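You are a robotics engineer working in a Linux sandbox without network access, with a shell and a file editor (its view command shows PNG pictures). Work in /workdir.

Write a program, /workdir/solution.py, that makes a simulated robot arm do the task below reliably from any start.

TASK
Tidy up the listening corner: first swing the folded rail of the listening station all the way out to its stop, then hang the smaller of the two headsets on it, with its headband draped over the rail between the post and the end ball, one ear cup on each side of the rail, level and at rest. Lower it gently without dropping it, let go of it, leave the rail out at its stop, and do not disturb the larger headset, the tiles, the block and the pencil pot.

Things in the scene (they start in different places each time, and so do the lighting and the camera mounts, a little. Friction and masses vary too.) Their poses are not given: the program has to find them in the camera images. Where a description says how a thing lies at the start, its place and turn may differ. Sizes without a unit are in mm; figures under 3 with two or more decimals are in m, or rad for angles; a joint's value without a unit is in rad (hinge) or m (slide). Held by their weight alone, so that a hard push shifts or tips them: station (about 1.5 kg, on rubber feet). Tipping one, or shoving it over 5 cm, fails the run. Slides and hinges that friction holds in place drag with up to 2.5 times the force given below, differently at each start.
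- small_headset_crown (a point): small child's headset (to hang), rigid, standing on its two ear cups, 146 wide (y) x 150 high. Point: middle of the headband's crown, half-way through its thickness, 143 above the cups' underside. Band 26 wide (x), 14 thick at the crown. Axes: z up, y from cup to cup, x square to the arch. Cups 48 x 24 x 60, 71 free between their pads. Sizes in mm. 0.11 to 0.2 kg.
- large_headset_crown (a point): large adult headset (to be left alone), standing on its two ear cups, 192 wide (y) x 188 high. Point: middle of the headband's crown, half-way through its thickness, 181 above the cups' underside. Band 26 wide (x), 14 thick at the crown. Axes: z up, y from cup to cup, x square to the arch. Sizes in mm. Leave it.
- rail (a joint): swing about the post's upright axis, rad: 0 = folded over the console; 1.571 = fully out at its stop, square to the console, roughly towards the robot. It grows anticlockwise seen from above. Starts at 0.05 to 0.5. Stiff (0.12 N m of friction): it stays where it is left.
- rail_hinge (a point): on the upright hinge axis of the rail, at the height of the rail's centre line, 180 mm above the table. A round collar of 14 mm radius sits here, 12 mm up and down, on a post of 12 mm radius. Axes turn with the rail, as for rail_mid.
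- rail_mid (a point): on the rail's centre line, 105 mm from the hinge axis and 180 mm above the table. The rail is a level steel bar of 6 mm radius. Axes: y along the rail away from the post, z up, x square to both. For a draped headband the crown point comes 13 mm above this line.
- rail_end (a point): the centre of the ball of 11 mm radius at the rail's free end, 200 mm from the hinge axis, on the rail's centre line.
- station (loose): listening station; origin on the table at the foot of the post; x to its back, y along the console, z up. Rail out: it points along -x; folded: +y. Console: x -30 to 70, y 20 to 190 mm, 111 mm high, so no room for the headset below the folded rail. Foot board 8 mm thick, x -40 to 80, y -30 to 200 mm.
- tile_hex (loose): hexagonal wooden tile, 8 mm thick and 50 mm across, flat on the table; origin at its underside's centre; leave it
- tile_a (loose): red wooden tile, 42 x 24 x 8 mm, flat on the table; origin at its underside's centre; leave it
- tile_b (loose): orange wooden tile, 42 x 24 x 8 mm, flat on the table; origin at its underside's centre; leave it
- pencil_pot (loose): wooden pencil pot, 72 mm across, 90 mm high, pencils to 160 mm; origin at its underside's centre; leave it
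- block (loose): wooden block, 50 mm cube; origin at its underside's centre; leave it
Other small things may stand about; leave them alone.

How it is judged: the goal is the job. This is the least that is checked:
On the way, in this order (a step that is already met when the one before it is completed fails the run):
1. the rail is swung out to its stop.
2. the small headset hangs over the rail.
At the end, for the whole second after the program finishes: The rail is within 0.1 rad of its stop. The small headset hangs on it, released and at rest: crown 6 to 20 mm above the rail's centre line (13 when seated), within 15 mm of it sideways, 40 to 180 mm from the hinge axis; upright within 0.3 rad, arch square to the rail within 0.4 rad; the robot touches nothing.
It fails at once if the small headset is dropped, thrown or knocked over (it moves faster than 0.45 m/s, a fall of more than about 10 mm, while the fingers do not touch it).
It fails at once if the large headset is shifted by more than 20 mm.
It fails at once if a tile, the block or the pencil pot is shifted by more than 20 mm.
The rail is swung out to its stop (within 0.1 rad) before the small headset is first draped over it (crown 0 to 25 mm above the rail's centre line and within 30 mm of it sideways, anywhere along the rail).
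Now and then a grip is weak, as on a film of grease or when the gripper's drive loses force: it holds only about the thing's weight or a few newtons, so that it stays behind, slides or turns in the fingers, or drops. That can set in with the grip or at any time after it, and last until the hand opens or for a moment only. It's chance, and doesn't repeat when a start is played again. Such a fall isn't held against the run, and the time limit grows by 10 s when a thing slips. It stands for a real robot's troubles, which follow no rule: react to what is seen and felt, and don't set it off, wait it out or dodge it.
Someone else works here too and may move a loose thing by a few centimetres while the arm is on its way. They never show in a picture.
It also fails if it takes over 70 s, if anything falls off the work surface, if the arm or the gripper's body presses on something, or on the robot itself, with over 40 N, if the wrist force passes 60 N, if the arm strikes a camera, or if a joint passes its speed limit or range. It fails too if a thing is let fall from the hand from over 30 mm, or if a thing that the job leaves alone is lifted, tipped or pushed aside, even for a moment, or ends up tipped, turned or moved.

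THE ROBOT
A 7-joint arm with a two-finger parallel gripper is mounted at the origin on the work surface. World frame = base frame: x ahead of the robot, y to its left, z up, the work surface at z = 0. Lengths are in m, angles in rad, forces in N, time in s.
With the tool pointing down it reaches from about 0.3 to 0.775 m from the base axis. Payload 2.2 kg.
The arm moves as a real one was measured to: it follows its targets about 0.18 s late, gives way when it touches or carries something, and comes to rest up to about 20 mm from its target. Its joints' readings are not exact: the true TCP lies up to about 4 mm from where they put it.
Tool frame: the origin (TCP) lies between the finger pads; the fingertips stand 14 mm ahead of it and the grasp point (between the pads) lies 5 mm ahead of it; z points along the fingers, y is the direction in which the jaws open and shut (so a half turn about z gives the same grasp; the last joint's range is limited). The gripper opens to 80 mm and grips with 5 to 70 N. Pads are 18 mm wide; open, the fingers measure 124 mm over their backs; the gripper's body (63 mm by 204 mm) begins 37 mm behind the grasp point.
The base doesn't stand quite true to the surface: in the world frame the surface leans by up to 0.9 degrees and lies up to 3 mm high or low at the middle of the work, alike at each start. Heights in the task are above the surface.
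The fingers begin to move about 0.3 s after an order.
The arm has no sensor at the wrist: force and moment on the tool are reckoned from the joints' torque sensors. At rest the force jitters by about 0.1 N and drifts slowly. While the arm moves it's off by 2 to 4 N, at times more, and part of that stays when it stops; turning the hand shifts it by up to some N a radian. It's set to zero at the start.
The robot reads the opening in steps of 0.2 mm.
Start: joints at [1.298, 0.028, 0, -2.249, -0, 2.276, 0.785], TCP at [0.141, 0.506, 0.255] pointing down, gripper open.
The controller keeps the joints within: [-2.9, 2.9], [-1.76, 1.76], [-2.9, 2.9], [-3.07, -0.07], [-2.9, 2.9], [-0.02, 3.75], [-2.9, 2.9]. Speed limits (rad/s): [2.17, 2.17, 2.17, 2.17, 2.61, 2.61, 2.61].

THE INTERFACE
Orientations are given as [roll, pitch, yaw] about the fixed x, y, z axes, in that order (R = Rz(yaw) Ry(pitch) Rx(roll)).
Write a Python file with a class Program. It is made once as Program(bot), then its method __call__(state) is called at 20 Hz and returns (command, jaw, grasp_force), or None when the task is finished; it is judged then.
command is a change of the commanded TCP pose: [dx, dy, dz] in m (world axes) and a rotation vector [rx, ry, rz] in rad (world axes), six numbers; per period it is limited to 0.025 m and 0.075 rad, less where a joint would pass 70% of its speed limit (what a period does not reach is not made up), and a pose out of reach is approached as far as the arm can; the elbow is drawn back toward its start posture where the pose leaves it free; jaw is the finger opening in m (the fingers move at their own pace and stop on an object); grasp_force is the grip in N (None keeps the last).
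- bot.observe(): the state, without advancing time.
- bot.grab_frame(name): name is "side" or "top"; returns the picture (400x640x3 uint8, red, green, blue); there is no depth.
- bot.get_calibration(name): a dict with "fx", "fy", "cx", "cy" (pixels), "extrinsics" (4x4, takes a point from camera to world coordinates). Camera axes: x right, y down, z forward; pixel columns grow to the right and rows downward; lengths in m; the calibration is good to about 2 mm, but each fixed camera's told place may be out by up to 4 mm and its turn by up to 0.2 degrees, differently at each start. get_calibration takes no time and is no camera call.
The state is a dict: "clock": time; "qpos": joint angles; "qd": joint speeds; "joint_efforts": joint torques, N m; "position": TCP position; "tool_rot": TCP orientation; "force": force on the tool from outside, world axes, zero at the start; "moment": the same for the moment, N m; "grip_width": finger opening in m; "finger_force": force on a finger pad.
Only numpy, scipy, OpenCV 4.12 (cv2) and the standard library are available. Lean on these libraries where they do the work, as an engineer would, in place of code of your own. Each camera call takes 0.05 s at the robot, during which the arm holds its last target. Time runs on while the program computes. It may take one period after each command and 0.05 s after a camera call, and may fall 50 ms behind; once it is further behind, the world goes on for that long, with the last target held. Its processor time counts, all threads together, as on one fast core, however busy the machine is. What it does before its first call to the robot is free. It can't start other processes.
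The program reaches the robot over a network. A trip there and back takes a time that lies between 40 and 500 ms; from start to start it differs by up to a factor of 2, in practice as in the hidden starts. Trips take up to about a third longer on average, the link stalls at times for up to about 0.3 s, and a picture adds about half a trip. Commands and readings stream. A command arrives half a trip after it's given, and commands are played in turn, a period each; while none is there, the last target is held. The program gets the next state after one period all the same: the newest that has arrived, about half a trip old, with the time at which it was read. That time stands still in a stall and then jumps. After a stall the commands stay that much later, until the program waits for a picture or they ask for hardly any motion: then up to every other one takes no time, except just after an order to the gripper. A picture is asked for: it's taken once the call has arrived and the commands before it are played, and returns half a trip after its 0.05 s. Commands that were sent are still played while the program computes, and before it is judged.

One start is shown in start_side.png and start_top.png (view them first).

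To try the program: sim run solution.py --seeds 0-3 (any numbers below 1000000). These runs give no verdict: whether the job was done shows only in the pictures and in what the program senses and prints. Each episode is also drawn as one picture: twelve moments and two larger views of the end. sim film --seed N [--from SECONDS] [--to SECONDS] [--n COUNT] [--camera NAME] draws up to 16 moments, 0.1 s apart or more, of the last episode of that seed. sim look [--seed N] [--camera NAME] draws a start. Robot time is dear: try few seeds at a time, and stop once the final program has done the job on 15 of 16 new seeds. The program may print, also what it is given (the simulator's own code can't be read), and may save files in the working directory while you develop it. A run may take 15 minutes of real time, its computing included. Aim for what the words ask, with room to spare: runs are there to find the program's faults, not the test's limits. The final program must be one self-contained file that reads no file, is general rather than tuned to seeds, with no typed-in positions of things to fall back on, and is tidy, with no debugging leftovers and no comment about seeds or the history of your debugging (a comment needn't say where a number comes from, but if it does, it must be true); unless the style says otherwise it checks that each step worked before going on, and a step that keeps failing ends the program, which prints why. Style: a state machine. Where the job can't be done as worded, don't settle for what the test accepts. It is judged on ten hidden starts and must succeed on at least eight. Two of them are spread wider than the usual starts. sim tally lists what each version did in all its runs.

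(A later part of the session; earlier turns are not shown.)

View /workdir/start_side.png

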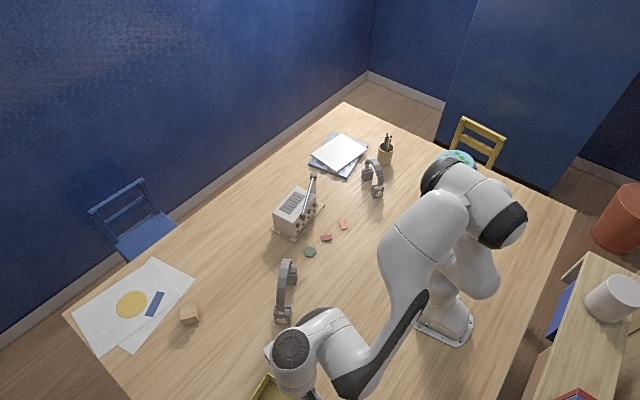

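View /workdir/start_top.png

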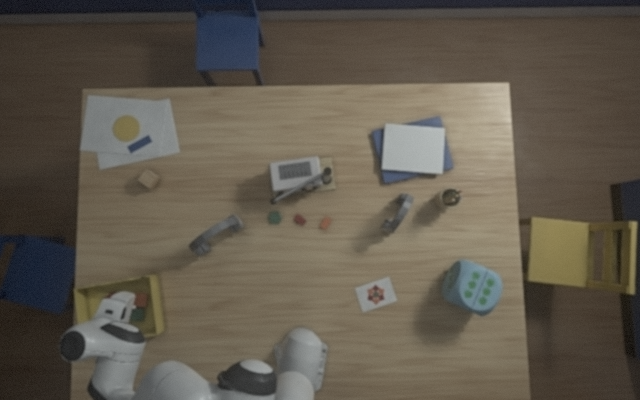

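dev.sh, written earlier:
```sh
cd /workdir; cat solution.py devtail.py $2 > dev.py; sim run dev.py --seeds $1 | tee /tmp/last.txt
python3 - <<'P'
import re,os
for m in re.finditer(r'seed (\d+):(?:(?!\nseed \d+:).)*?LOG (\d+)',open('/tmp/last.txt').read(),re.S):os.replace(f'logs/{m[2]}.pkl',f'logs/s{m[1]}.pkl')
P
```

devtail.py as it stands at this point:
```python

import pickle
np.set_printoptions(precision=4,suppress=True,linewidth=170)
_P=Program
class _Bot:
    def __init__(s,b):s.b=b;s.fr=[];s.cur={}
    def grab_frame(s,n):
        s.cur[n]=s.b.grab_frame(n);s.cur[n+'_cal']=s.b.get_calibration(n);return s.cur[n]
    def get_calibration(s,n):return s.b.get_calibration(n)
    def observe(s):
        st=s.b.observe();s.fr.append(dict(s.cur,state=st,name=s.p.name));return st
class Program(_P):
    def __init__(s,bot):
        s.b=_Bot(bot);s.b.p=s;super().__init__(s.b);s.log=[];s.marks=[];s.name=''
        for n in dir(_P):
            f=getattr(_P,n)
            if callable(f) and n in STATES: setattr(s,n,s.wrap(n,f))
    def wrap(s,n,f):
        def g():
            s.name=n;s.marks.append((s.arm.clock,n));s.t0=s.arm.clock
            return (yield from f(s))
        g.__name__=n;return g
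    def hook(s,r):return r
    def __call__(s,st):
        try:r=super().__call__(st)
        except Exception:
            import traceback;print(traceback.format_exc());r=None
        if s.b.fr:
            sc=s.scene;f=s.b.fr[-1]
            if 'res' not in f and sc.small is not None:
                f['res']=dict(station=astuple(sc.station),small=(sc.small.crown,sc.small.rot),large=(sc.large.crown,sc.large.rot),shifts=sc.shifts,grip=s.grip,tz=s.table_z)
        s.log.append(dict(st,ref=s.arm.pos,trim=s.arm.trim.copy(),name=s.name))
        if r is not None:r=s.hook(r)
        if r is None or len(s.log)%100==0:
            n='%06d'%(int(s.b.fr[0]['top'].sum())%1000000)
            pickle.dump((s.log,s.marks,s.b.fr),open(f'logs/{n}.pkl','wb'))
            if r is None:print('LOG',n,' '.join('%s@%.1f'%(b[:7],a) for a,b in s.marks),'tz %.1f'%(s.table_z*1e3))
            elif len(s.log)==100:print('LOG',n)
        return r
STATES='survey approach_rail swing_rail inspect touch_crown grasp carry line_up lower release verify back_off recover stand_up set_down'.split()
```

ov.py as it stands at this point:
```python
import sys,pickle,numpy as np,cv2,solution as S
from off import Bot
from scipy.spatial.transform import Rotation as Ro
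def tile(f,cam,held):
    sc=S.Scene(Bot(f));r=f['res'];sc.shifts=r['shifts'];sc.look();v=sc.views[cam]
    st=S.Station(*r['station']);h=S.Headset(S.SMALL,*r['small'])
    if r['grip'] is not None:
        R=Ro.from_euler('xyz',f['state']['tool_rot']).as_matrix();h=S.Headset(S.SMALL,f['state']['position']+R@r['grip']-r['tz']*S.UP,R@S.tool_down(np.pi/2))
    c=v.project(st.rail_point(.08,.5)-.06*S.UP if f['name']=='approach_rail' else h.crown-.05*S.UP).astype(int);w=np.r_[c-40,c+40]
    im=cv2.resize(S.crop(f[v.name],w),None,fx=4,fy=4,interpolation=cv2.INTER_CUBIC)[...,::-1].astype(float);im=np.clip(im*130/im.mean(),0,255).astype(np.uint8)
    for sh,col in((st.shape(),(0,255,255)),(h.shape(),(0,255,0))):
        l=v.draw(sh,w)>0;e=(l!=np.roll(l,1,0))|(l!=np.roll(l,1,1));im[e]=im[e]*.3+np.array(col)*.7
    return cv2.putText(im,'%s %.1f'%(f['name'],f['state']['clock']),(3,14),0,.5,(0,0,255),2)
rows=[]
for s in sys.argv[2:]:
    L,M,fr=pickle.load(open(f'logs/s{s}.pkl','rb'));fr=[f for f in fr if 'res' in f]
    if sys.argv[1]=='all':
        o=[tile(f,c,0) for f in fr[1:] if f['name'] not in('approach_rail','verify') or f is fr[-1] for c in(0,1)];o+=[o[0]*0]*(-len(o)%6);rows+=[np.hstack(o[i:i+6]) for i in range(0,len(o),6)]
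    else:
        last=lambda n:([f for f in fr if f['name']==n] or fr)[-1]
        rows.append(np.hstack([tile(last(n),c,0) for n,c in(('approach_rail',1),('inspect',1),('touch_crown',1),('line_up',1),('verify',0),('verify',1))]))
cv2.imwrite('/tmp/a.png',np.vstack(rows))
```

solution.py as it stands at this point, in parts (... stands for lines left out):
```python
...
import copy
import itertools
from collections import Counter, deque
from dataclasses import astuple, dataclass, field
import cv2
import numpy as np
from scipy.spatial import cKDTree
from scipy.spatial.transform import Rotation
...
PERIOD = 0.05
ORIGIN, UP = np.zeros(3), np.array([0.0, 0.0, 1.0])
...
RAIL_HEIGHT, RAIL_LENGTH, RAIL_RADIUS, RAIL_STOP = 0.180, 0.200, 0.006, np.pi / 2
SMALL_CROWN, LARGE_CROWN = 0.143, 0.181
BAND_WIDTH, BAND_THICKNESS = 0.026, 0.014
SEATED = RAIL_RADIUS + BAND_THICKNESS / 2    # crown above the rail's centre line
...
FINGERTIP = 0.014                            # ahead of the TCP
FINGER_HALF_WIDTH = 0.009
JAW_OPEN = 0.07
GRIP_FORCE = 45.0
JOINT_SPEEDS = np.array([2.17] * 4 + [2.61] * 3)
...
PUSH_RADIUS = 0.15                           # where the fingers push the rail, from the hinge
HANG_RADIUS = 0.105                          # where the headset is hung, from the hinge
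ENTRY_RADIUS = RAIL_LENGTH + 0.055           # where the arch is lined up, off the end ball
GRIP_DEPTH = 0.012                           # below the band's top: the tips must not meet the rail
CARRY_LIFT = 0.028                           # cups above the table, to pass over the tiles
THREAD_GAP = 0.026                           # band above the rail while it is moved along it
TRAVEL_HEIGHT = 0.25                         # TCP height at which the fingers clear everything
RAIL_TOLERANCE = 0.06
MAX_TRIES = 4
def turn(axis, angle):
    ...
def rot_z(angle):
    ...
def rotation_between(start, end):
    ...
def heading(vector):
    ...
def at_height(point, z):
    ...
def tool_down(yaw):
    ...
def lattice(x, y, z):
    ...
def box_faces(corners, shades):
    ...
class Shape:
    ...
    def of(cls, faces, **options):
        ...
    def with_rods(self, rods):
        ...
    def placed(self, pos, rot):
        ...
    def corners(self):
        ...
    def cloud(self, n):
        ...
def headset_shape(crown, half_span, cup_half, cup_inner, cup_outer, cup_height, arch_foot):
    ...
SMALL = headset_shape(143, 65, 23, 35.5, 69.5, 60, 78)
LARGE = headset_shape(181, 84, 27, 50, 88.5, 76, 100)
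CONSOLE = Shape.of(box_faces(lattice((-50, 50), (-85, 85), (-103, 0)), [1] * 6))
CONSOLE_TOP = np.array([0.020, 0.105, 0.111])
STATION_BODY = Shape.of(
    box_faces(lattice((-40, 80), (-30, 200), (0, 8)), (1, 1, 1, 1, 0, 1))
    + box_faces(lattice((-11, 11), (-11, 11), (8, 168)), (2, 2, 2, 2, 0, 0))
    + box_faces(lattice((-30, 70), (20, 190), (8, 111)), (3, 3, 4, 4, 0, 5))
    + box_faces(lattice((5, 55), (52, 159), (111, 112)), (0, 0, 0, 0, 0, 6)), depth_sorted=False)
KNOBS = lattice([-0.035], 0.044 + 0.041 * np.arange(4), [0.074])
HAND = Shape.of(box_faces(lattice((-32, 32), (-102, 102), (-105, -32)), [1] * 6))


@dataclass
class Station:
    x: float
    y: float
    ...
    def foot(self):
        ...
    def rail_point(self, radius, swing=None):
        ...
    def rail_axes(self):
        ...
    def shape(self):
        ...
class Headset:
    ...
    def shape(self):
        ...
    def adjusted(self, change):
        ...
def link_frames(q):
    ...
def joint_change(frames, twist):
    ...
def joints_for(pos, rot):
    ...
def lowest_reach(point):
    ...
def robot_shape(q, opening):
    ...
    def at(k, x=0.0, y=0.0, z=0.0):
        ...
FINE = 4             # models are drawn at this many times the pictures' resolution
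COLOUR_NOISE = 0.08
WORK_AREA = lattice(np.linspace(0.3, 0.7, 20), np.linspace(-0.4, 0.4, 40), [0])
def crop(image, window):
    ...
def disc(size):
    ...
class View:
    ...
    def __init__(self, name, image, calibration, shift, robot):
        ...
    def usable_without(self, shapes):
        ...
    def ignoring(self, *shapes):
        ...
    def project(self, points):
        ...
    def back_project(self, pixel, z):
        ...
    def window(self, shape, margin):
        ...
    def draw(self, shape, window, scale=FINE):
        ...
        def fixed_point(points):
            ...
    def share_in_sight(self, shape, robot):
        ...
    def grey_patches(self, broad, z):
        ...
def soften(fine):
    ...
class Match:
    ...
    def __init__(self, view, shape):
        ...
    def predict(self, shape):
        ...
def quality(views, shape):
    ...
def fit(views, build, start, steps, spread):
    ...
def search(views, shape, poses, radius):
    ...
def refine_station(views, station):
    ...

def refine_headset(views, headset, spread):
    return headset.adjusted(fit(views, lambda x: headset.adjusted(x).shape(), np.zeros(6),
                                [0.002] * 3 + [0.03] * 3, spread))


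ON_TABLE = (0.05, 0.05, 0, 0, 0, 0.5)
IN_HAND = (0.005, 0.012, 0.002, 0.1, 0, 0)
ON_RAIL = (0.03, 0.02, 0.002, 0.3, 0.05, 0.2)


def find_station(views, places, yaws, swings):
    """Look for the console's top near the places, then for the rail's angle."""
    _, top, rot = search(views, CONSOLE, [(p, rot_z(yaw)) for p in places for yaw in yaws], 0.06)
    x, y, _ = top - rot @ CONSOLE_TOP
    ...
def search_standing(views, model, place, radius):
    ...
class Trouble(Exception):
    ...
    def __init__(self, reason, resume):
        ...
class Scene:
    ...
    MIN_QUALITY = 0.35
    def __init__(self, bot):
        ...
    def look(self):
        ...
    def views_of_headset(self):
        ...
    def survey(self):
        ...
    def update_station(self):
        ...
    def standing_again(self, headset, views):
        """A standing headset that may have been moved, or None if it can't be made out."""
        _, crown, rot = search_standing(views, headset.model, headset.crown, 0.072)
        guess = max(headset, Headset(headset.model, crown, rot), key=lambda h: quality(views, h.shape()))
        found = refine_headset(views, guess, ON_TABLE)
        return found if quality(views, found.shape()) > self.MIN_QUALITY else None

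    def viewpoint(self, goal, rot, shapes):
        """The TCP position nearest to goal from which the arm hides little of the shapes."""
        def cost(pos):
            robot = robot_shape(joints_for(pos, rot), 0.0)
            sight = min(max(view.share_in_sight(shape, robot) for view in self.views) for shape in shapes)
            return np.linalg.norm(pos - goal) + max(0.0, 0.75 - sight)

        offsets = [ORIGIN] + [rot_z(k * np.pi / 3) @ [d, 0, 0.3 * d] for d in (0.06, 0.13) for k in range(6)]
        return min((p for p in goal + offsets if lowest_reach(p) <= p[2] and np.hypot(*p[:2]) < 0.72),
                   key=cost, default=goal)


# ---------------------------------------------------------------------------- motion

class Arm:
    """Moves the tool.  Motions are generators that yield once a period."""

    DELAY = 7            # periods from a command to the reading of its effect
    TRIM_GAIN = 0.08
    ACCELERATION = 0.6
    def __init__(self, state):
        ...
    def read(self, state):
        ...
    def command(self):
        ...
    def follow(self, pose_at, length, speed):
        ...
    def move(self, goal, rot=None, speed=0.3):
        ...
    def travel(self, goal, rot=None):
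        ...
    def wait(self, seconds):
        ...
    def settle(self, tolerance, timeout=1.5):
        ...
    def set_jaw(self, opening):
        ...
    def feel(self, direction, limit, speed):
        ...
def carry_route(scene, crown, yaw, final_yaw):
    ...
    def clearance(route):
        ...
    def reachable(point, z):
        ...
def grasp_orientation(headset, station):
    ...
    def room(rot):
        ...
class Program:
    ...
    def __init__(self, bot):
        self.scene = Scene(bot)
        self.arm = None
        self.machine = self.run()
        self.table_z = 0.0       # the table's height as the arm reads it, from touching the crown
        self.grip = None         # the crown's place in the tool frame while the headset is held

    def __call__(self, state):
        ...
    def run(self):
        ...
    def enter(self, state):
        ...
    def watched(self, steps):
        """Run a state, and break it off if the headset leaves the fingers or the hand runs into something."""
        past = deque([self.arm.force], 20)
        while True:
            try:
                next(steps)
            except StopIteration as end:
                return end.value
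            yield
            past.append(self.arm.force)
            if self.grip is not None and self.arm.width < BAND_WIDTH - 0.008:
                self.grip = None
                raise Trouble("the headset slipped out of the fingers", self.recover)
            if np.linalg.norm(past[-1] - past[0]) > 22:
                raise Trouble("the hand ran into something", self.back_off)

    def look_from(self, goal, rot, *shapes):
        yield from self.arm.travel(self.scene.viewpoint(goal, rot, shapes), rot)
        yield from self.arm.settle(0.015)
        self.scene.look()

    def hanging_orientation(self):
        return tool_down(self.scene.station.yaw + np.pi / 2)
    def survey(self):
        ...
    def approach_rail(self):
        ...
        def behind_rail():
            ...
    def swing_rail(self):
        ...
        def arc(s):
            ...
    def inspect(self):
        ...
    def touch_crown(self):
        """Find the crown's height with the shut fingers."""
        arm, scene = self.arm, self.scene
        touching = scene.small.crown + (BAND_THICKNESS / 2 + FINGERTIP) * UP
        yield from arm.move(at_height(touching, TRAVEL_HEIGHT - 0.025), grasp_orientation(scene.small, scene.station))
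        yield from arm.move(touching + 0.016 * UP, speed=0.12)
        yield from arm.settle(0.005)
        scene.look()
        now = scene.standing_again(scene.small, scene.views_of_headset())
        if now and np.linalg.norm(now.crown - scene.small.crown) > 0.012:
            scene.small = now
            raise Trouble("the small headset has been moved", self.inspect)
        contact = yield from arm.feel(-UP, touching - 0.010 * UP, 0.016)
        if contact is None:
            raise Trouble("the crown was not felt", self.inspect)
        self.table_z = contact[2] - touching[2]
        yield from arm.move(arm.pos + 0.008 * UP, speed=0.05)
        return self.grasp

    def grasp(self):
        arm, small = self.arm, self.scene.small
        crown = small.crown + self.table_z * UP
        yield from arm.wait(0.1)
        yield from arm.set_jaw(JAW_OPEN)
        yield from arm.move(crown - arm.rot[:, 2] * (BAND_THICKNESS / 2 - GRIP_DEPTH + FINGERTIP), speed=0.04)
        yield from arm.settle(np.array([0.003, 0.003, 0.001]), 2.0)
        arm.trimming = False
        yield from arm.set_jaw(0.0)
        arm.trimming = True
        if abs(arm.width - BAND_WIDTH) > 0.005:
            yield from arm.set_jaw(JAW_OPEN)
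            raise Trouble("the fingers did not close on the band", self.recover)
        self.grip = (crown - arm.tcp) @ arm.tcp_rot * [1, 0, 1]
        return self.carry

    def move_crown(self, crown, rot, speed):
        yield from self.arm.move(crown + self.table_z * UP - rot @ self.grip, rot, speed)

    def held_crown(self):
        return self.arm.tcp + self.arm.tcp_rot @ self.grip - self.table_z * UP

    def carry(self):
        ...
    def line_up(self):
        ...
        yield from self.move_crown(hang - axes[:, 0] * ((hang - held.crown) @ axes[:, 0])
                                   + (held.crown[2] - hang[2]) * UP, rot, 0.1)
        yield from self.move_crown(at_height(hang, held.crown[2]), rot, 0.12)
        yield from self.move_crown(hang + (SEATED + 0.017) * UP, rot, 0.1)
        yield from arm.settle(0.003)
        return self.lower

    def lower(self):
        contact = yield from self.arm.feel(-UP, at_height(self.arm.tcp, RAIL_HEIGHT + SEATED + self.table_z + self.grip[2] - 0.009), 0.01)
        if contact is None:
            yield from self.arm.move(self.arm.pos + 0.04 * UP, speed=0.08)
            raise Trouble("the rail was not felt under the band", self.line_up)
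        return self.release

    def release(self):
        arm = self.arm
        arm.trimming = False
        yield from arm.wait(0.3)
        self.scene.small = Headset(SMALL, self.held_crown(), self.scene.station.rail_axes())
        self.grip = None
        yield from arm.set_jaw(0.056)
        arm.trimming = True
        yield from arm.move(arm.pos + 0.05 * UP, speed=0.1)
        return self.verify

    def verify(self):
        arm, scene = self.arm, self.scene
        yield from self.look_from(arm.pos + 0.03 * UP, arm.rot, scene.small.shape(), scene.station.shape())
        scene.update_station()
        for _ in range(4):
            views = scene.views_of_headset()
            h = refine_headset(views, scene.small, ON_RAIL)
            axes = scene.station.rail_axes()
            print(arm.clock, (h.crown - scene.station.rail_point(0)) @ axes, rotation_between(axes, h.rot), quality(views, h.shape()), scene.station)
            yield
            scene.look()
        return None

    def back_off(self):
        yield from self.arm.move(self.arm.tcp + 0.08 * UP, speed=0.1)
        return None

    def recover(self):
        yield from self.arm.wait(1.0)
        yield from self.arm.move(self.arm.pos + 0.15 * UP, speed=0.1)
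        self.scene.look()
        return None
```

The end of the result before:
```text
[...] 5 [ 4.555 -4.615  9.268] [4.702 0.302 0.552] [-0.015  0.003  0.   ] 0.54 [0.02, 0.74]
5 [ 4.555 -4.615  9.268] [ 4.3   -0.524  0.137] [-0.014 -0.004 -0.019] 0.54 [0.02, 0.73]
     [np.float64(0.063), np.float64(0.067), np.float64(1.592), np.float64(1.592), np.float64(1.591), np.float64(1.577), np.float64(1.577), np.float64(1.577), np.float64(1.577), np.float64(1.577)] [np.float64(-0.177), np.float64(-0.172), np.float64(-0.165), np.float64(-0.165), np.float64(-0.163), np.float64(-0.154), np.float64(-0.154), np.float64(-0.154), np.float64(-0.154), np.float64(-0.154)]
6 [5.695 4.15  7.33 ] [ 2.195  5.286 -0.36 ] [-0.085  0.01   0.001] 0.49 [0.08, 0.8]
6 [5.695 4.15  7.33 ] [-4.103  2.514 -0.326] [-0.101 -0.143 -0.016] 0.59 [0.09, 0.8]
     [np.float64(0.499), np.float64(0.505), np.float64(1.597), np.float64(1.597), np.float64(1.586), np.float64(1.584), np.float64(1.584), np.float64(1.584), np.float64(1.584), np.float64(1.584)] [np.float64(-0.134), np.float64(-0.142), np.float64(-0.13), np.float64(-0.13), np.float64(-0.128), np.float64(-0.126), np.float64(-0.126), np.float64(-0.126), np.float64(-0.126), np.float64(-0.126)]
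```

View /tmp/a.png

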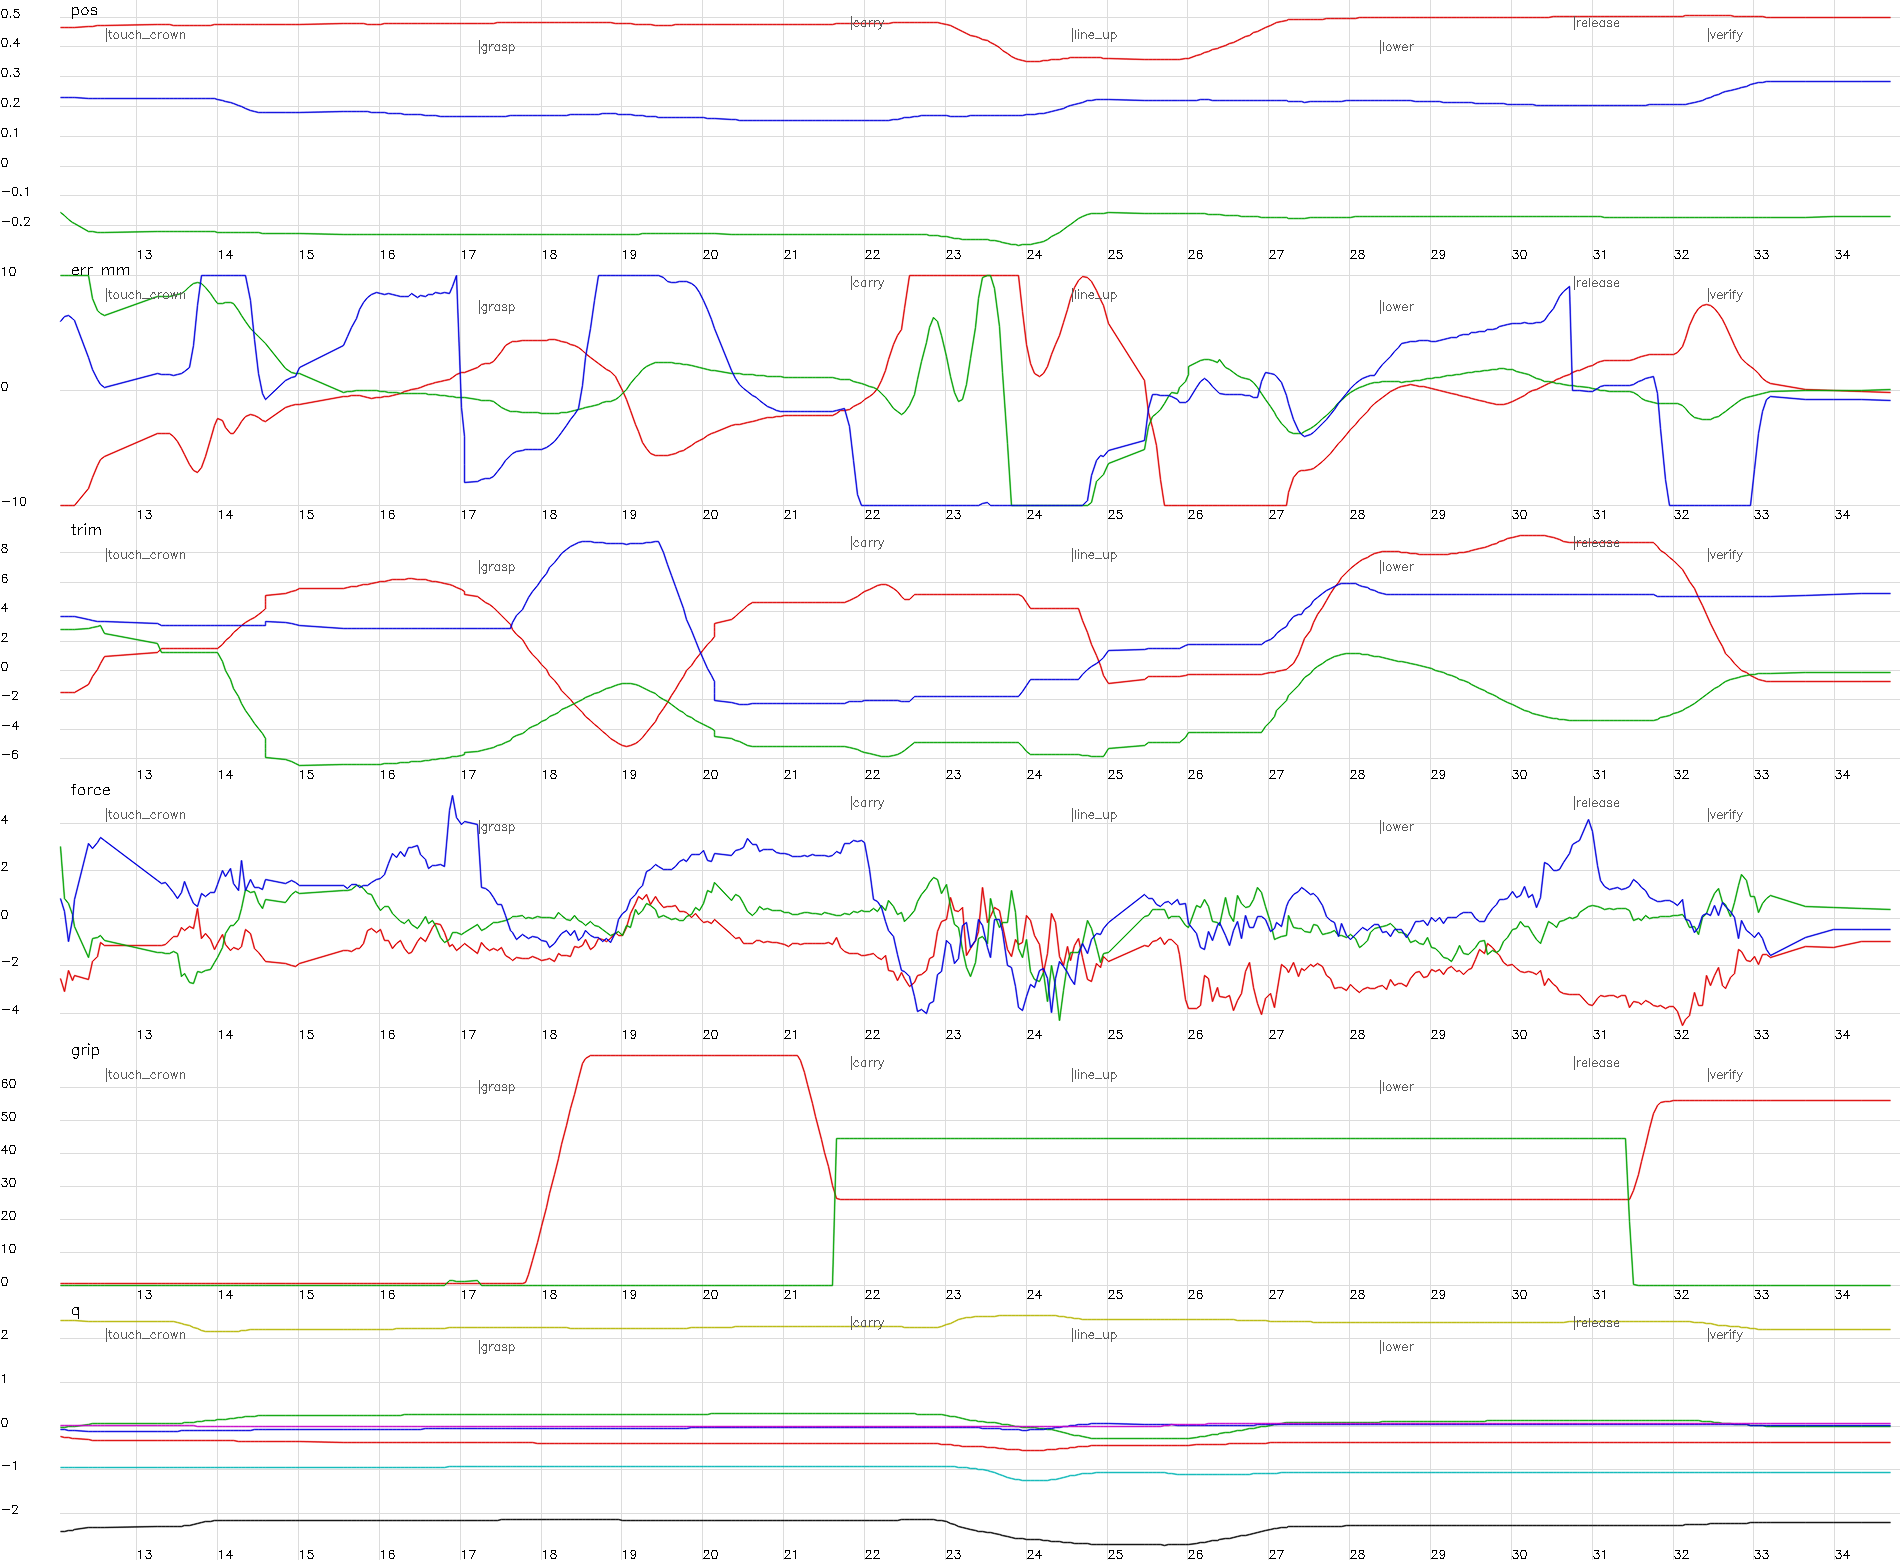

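```bash
cd /workdir; python3 - <<'E'
s=open('solution.py').read()
a=s.index('    def viewpoint(');b=s.index('# ---------------------------------------------------------------------------- motion')
s=s[:a]+'''    def hanging_near(self, radius):
        """The best fit of the small headset hanging about radius from the hinge."""
        views, station = self.views_of_headset(), self.station
        guesses = [Headset(SMALL, station.rail_point(r) + SEATED * UP, station.rail_axes())
                   for r in radius + np.arange(-0.06, 0.061, 0.012) if 0.03 < r < RAIL_LENGTH]
        return refine_headset(views, max(guesses, key=lambda h: quality(views, h.shape())), ON_RAIL)

    def find_dropped(self, place):
        """The small headset after it has left the fingers at place, and how it has come to rest."""
        views = self.views_of_headset()
        standing = Headset(SMALL, *search_standing(views, SMALL, place, 0.1)[1:])
        flat = [rot_z(k * np.pi / 12) @ turn([0, 1, 0], -np.pi / 2) for k in range(24)]
        poses = [(at_height(place, 0.023) + 0.07 * rot[:, 2], rot) for rot in flat]
        lying = Headset(SMALL, *search(views, SMALL, poses, 0.18)[1:])
        found = {"standing": refine_headset(views, standing, DROPPED_STANDING),
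                 "lying": refine_headset(views, lying, DROPPED_LYING),
                 "hanging": self.hanging_near(np.clip(np.linalg.norm((place - self.station.foot)[:2]), 0.09, 0.15))}
        scores = {rest: quality(views, headset.shape()) for rest, headset in found.items()}
        rest = max(scores, key=scores.get)
        return (found[rest], rest) if scores[rest] > self.MIN_QUALITY else (None, None)

    def viewpoint(self, goal, rot, shapes, both_cameras):
        """The TCP position nearest to goal at which the arm hides little of the shapes from one camera, or both."""
        def cost(pos):
            robot = robot_shape(joints_for(pos, rot), 0.0)
            sight = np.array([[view.share_in_sight(shape, robot) for view in self.views] for shape in shapes])
            hidden = 0.9 - sight.min() if both_cameras else 0.75 - sight.max(1).min()
            return np.linalg.norm(pos - goal) + max(0.0, hidden)

        distances = (0.18, 0.3) if both_cameras else (0.06, 0.13)
        offsets = [ORIGIN] + [rot_z(k * np.pi / 4) @ [d, 0, 0.3 * d] for d in distances for k in range(8)]
        return min((p for p in goal + offsets if p[0] > 0.2 and 0.33 < np.hypot(p[0], p[1]) < 0.7),
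                   key=cost, default=goal)


'''+s[b:]
s=s.replace("ON_RAIL = (","DROPPED_STANDING = (0.05, 0.05, 0.003, 0.03, 0.05, 0.5)\nDROPPED_LYING = (0.005, 0.05, 0.05, 0.5, 0.08, 0.03)\nON_RAIL = (")
s=s.replace('''    def look_from(self, goal, rot, *shapes):
        yield from self.arm.travel(self.scene.viewpoint(goal, rot, shapes), rot)''','''    def look_from(self, goal, rot, *shapes, both_cameras=False):
        yield from self.arm.travel(self.scene.viewpoint(goal, rot, shapes, both_cameras), rot)''')
a=s.index('    def verify(')
s=s[:a]+'''    def verify(self):
        """Stand clear, and check that the headset hangs level and still on a rail that is out."""
        arm, scene = self.arm, self.scene
        yield from self.look_from(at_height(arm.pos, max(arm.pos[2], TRAVEL_HEIGHT)), self.hanging_orientation(),
                                  scene.small.shape(), both_cameras=True)
        if not scene.update_station():
            raise Trouble("the station was lost from sight", self.verify)
        hung = scene.hanging_near(np.linalg.norm((scene.small.crown - scene.station.foot)[:2]))
        if quality(scene.views_of_headset(), hung.shape()) < scene.MIN_QUALITY:
            raise Trouble("the headset is not on the rail", self.recover)
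        axes, sway = scene.station.rail_axes(), deque(maxlen=4)
        for _ in range(25):
            sway.append(hung.crown - 0.11 * hung.rot[:, 2])
            print(round(arm.clock,2), ((hung.crown - scene.station.rail_point(0)) @ axes*1e3).round(1), rotation_between(axes, hung.rot).round(3), (np.ptp(sway, axis=0)*1e3).round(1))
            if len(sway) == sway.maxlen and np.ptp(sway, axis=0).max() < 0.0008:
                break
            yield
            scene.look()
            hung = refine_headset(scene.views_of_headset(), hung, ON_RAIL)
        else:
            raise Trouble("the headset keeps swaying", self.verify)
        scene.small = hung
        along, sideways, _ = (scene.station.rail_point(0) - hung.crown) @ axes
        roll, pitch, skew = np.abs(rotation_between(axes, hung.rot))
        if abs(sideways) > 0.010 or max(roll, pitch) > 0.2 or skew > 0.28 or not 0.055 < along < 0.17:
            raise Trouble("the headset does not hang level in the middle of the rail", self.take_again)
        if scene.station.swing < RAIL_STOP - RAIL_TOLERANCE:
            raise Trouble(f"the rail has come back to {scene.station.swing:.2f} rad", self.approach_rail)
        return None

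    def take_again(self):
        """Put the open fingers over the hanging headset, to seat it afresh."""
        arm, scene = self.arm, self.scene
        arm.jaw = JAW_OPEN
        self.crown_z = RAIL_HEIGHT + SEATED + self.table_z
        yield from arm.travel(at_height(scene.small.crown, TRAVEL_HEIGHT), grasp_orientation(scene.small, scene.station))
        yield from arm.settle(0.005)
        return self.grasp

    def back_off(self):
        """After a bump or a failed look: rise, then go on with what is in the hand or look afresh."""
        arm = self.arm
        arm.pos = arm.tcp
        yield from arm.move(arm.pos + 0.03 * UP, speed=0.08)
        return self.line_up if self.grip is not None else self.recover

    def recover(self):
        """Stand clear and find the small headset, wherever it has ended up."""
        arm, scene = self.arm, self.scene
        place = at_height(scene.small.crown, 0.0)
        yield from self.look_from(at_height(arm.pos, max(arm.pos[2], TRAVEL_HEIGHT)), self.hanging_orientation(),
                                  SURROUNDINGS.placed(place, np.eye(3)), both_cameras=True)
        scene.update_station()
        small, rest = scene.find_dropped(place)
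        if small is None:
            raise Trouble("the small headset was not found", self.recover)
        scene.small = small
        print(rest, small.crown, small.rot)
        if rest == "hanging":
            return self.verify
        return self.inspect if rest == "standing" else None
'''
s=s.replace("HAND = Shape.of(","SURROUNDINGS = Shape.of(box_faces(lattice((-90, 90), (-90, 90), (0, 100)), [1] * 6))\nHAND = Shape.of(")
s=s.replace('''                self.grip = None
                raise Trouble("the headset slipped''','''                self.let_go()
                raise Trouble("the headset slipped''')
s=s.replace('''        self.scene.small = Headset(SMALL, self.held_crown(), self.scene.station.rail_axes())
        self.grip = None
''','''        self.let_go()
''')
s=s.replace('''        self.table_z = contact[2] - touching[2]
''','''        self.crown_z = contact[2] - FINGERTIP - BAND_THICKNESS / 2
        self.table_z = self.crown_z - scene.small.crown[2]
''')
s=s.replace("crown = small.crown + self.table_z * UP","crown = at_height(small.crown, self.crown_z)")
s=s.replace('''        self.grip = None         # the crown's place in the tool frame while the headset is held
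''','''        self.crown_z = None      # the crown's height as the arm reads it
        self.grip = None         # the headset in the tool frame, while it is held
''')
s=s.replace("        self.grip = (crown - arm.tcp) @ arm.tcp_rot * [1, 0, 1]\n",'''        # The jaws centre the band, and square it to themselves.
        rot = arm.tcp_rot @ tool_down(np.pi / 2)
        rot = rot @ turn([1, 0, 0], np.arctan2(-UP @ rot[:, 1], UP @ rot[:, 2]))
        self.grip = Headset(SMALL, (crown - arm.tcp) @ arm.tcp_rot * [1, 0, 1], arm.tcp_rot.T @ rot)
''')
a=s.index('    def move_crown(');b=s.index('    def lower(')
s=s[:a]+'''    def held(self):
        arm = self.arm
        return Headset(SMALL, arm.tcp + arm.tcp_rot @ self.grip.crown - self.table_z * UP, arm.tcp_rot @ self.grip.rot)

    def move_held(self, crown, rot, speed):
        tool = rot @ self.grip.rot.T
        yield from self.arm.move(crown + self.table_z * UP - tool @ self.grip.crown, tool, speed)

    def let_go(self):
        self.scene.small, self.grip = self.held(), None

    def carry(self):
        scene, held = self.scene, self.held()
        lifted = held.crown + CARRY_LIFT * UP
        yield from self.move_held(lifted, held.rot, 0.06)
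        yield from self.arm.wait(0.2)
        if held.crown[2] < RAIL_HEIGHT:
            yaw = scene.station.yaw + heading(scene.station.rail_axes().T @ held.rot[:, 0])
            for crown, yaw in carry_route(scene, lifted, yaw, scene.station.yaw):
                yield from self.move_held(crown, rot_z(yaw), 0.2)
        return self.line_up

    def line_up(self):
        """See the held headset and the rail in the same pictures, and bring the crown over the rail."""
        arm, scene = self.arm, self.scene
        yield from arm.settle(0.01)
        scene.look()
        if not scene.update_station():
            raise Trouble("the station was lost from sight", self.back_off)
        views, held = scene.views_of_headset(), self.held()
        seen = refine_headset(views, held, IN_HAND)
        if quality(views, seen.shape()) > scene.MIN_QUALITY:
            self.grip = Headset(SMALL, self.grip.crown + (seen.crown - held.crown) @ arm.tcp_rot, arm.tcp_rot.T @ seen.rot)
            held = seen
        axes, hang = scene.station.rail_axes(), scene.station.rail_point(HANG_RADIUS)
        above = at_height(hang, max(held.crown[2], RAIL_HEIGHT + SEATED + THREAD_GAP))
        yield from self.move_held(above + axes[:, 0] * ((held.crown - above) @ axes[:, 0]), axes, 0.1)
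        yield from self.move_held(above, axes, 0.12)
        yield from self.move_held(hang + (SEATED + 0.017) * UP, axes, 0.1)
        yield from arm.settle(0.003)
        return self.lower

'''+s[b:]
s=s.replace("self.grip[2] - 0.009","self.grip.crown[2] - 0.009")
s=s.replace("IN_HAND = (0.005, 0.012, 0.002, 0.1, 0, 0)","IN_HAND = (0.005, 0.012, 0, 0, 0, 0)")
open('solution.py','w').write(s)
s=open('devtail.py').read()
s=s.replace("grip=s.grip,","grip=None if s.grip is None else s.grip.crown,grot=None if s.grip is None else s.grip.rot,").replace("stand_up ","stand_up take_again ")
s=s.replace("name=s.p.name)","name=s.p.name,pre=None if s.p.grip is None else (s.p.grip.crown,s.p.grip.rot))")
open('devtail.py','w').write(s)
E
sed -i 's/R@S.tool_down(np.pi\/2))/R@r["grot"])/' ov.py
cat > t_look.py <<'E'
_D=Program
class Program(_D):
    pass
def _carry(s,_c=_P.carry):
    h=s.held()
    yield from s.move_held(h.crown+.03*UP,h.rot,.06)
    yield from s.arm.wait(.5); s.scene.look()
    yield from s.move_held(h.crown,h.rot,.06)
    yield from s.arm.wait(.3)
    return (yield from _c(s))
E
bash dev.sh 6-9 | cut -c1-200
```

```text
seed 6: ran (37.39 s, 0.97 s of it while the program computed)
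  peaks (forces smoothed over 0.04 s; joint_speed as a share of its limit): {'wrist_N': 3.85, 'joint_speed': 0.33}
  printed:
    LOG 241542
    34.24 [-102.2   -2.5   13.1] [ 0.048 -0.024 -0.03 ] [0. 0. 0.]
    34.73 [-102.5   -4.    13.5] [ 0.04  -0.027 -0.02 ] [0.3 2.3 0.4]
    35.07 [-102.5   -4.1   13.5] [ 0.041 -0.027 -0.02 ] [0.3 2.3 0.4]
    35.41 [-102.5   -4.2   13.6] [ 0.044 -0.028 -0.021] [0.3 2.3 0.4]
    35.75 [-102.6   -4.3   13.7] [ 0.044 -0.028 -0.02 ] [0.1 0.2 0.2]
    35.8 s: the headset hangs on the rail.
    LOG 241542 survey@0.0 approac@0.0 swing_r@6.2 inspect@10.9 touch_c@12.7 grasp@17.1 carry@22.1 line_up@24.8 lower@28.8 release@31.2 verify@32.8 tz 1.9
seed 7: ran (51.56 s, 1.43 s of it while the program computed)
  peaks (forces smoothed over 0.04 s; joint_speed as a share of its limit): {'wrist_N': 3.86, 'joint_speed': 0.4}
  printed:
    LOG 737097
    22.5 s, carry: the headset slipped out of the fingers
    standing [ 0.4971 -0.2642  0.1433] [[-0.3828 -0.9238  0.0102]
     [ 0.9234 -0.3829 -0.0279]
     [ 0.0297 -0.0012  0.9996]]
    48.58 [-106.4   -1.2   14.7] [ 0.014 -0.011  0.016] [0. 0. 0.]
    49.27 [-106.6   -1.5   15.2] [ 0.017 -0.013  0.016] [0.  0.1 0.5]
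    49.61 [-106.7   -1.7   15.4] [ 0.018 -0.014  0.017] [0.  0.1 0.6]
    49.94 [-106.7   -1.7   15.4] [ 0.019 -0.014  0.016] [0.  0.1 0.7]
    49.9 s: the headset hangs on the rail.
    LOG 737097 survey@0.0 approac@0.0 swing_r@5.4 inspect@10.5 touch_c@13.2 grasp@17.2 carry@21.7 recover@22.5 inspect@24.8 touch_c@27.2 grasp@30.5 carry@34.9 line_up@38.6 lower@42.2 release@45.0 veri
seed 8: ran (42.1 s, 1.18 s of it while the program computed)
  peaks (forces smoothed over 0.04 s; joint_speed as a share of its limit): {'wrist_N': 4.0, 'joint_speed': 0.4}; upsets: ['small_headset was moved 16 mm at 14.3 s']
  printed:
    LOG 588900
    14.8 s, touch_crown: the small headset has been moved
    38.54 [-105.2   -0.1   14.5] [ 0.002 -0.007  0.001] [0. 0. 0.]
    38.98 [-105.6    0.1   15.9] [ 0.001 -0.012  0.005] [0.  0.  1.4]
    39.33 [-105.8    0.    16.6] [ 0.002 -0.014  0.005] [0.1 0.  2.1]
    39.66 [-105.9    0.1   16.8] [ 0.002 -0.015  0.005] [0.1 0.1 2.3]
    40.12 [-105.9    0.2   16.8] [ 0.001 -0.016  0.005] [0.1 0.1 0.9]
    40.47 [-105.9    0.2   16.9] [ 0.001 -0.016  0.006] [0.1 0.1 0.3]
    40.5 s: the headset hangs on the rail.
    LOG 588900 survey@0.0 approac@0.0 swing_r@6.0 inspect@10.4 touch_c@13.1 inspect@14.8 touch_c@16.3 grasp@19.9 carry@24.8 line_up@28.6 lower@32.8 release@35.4 verify@37.1 tz 4.5
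seed 9: ran (41.68 s, 1.34 s of it while the program computed)
  peaks (forces smoothed over 0.04 s; joint_speed as a share of its limit): {'wrist_N': 3.99, 'joint_speed': 0.4}; upsets: ['small_headset was moved 22 mm at 14.7 s']
  printed:
    LOG 161116
    15.4 s, touch_crown: the small headset has been moved
    39.08 [-104.    -0.1   13.1] [0.002 0.002 0.003] [0. 0. 0.]
    39.5 [-104.1   -0.    13.1] [0.002 0.003 0.003] [0.1 0.  0. ]
    39.79 [-104.1   -0.    13.2] [0.002 0.003 0.004] [0.2 0.  0. ]
    40.12 [-104.1   -0.2   13.1] [0.003 0.004 0.003] [0.2 0.1 0.1]
    40.1 s: the headset hangs on the rail.
    LOG 161116 survey@0.0 approac@0.0 swing_r@4.8 inspect@10.5 touch_c@13.4 inspect@15.4 touch_c@17.0 grasp@20.9 carry@25.3 line_up@29.3 lower@33.9 release@36.0 verify@37.6 tz -0.9
seed 6 drawn, picture: /workdir/pics/film_24_6.png
seed 7 drawn, picture: /workdir/pics/film_24_7.png
seed 8 drawn, picture: /workdir/pics/film_24_8.png
seed 9 drawn, picture: /workdir/pics/film_24_9.png
4 run
```

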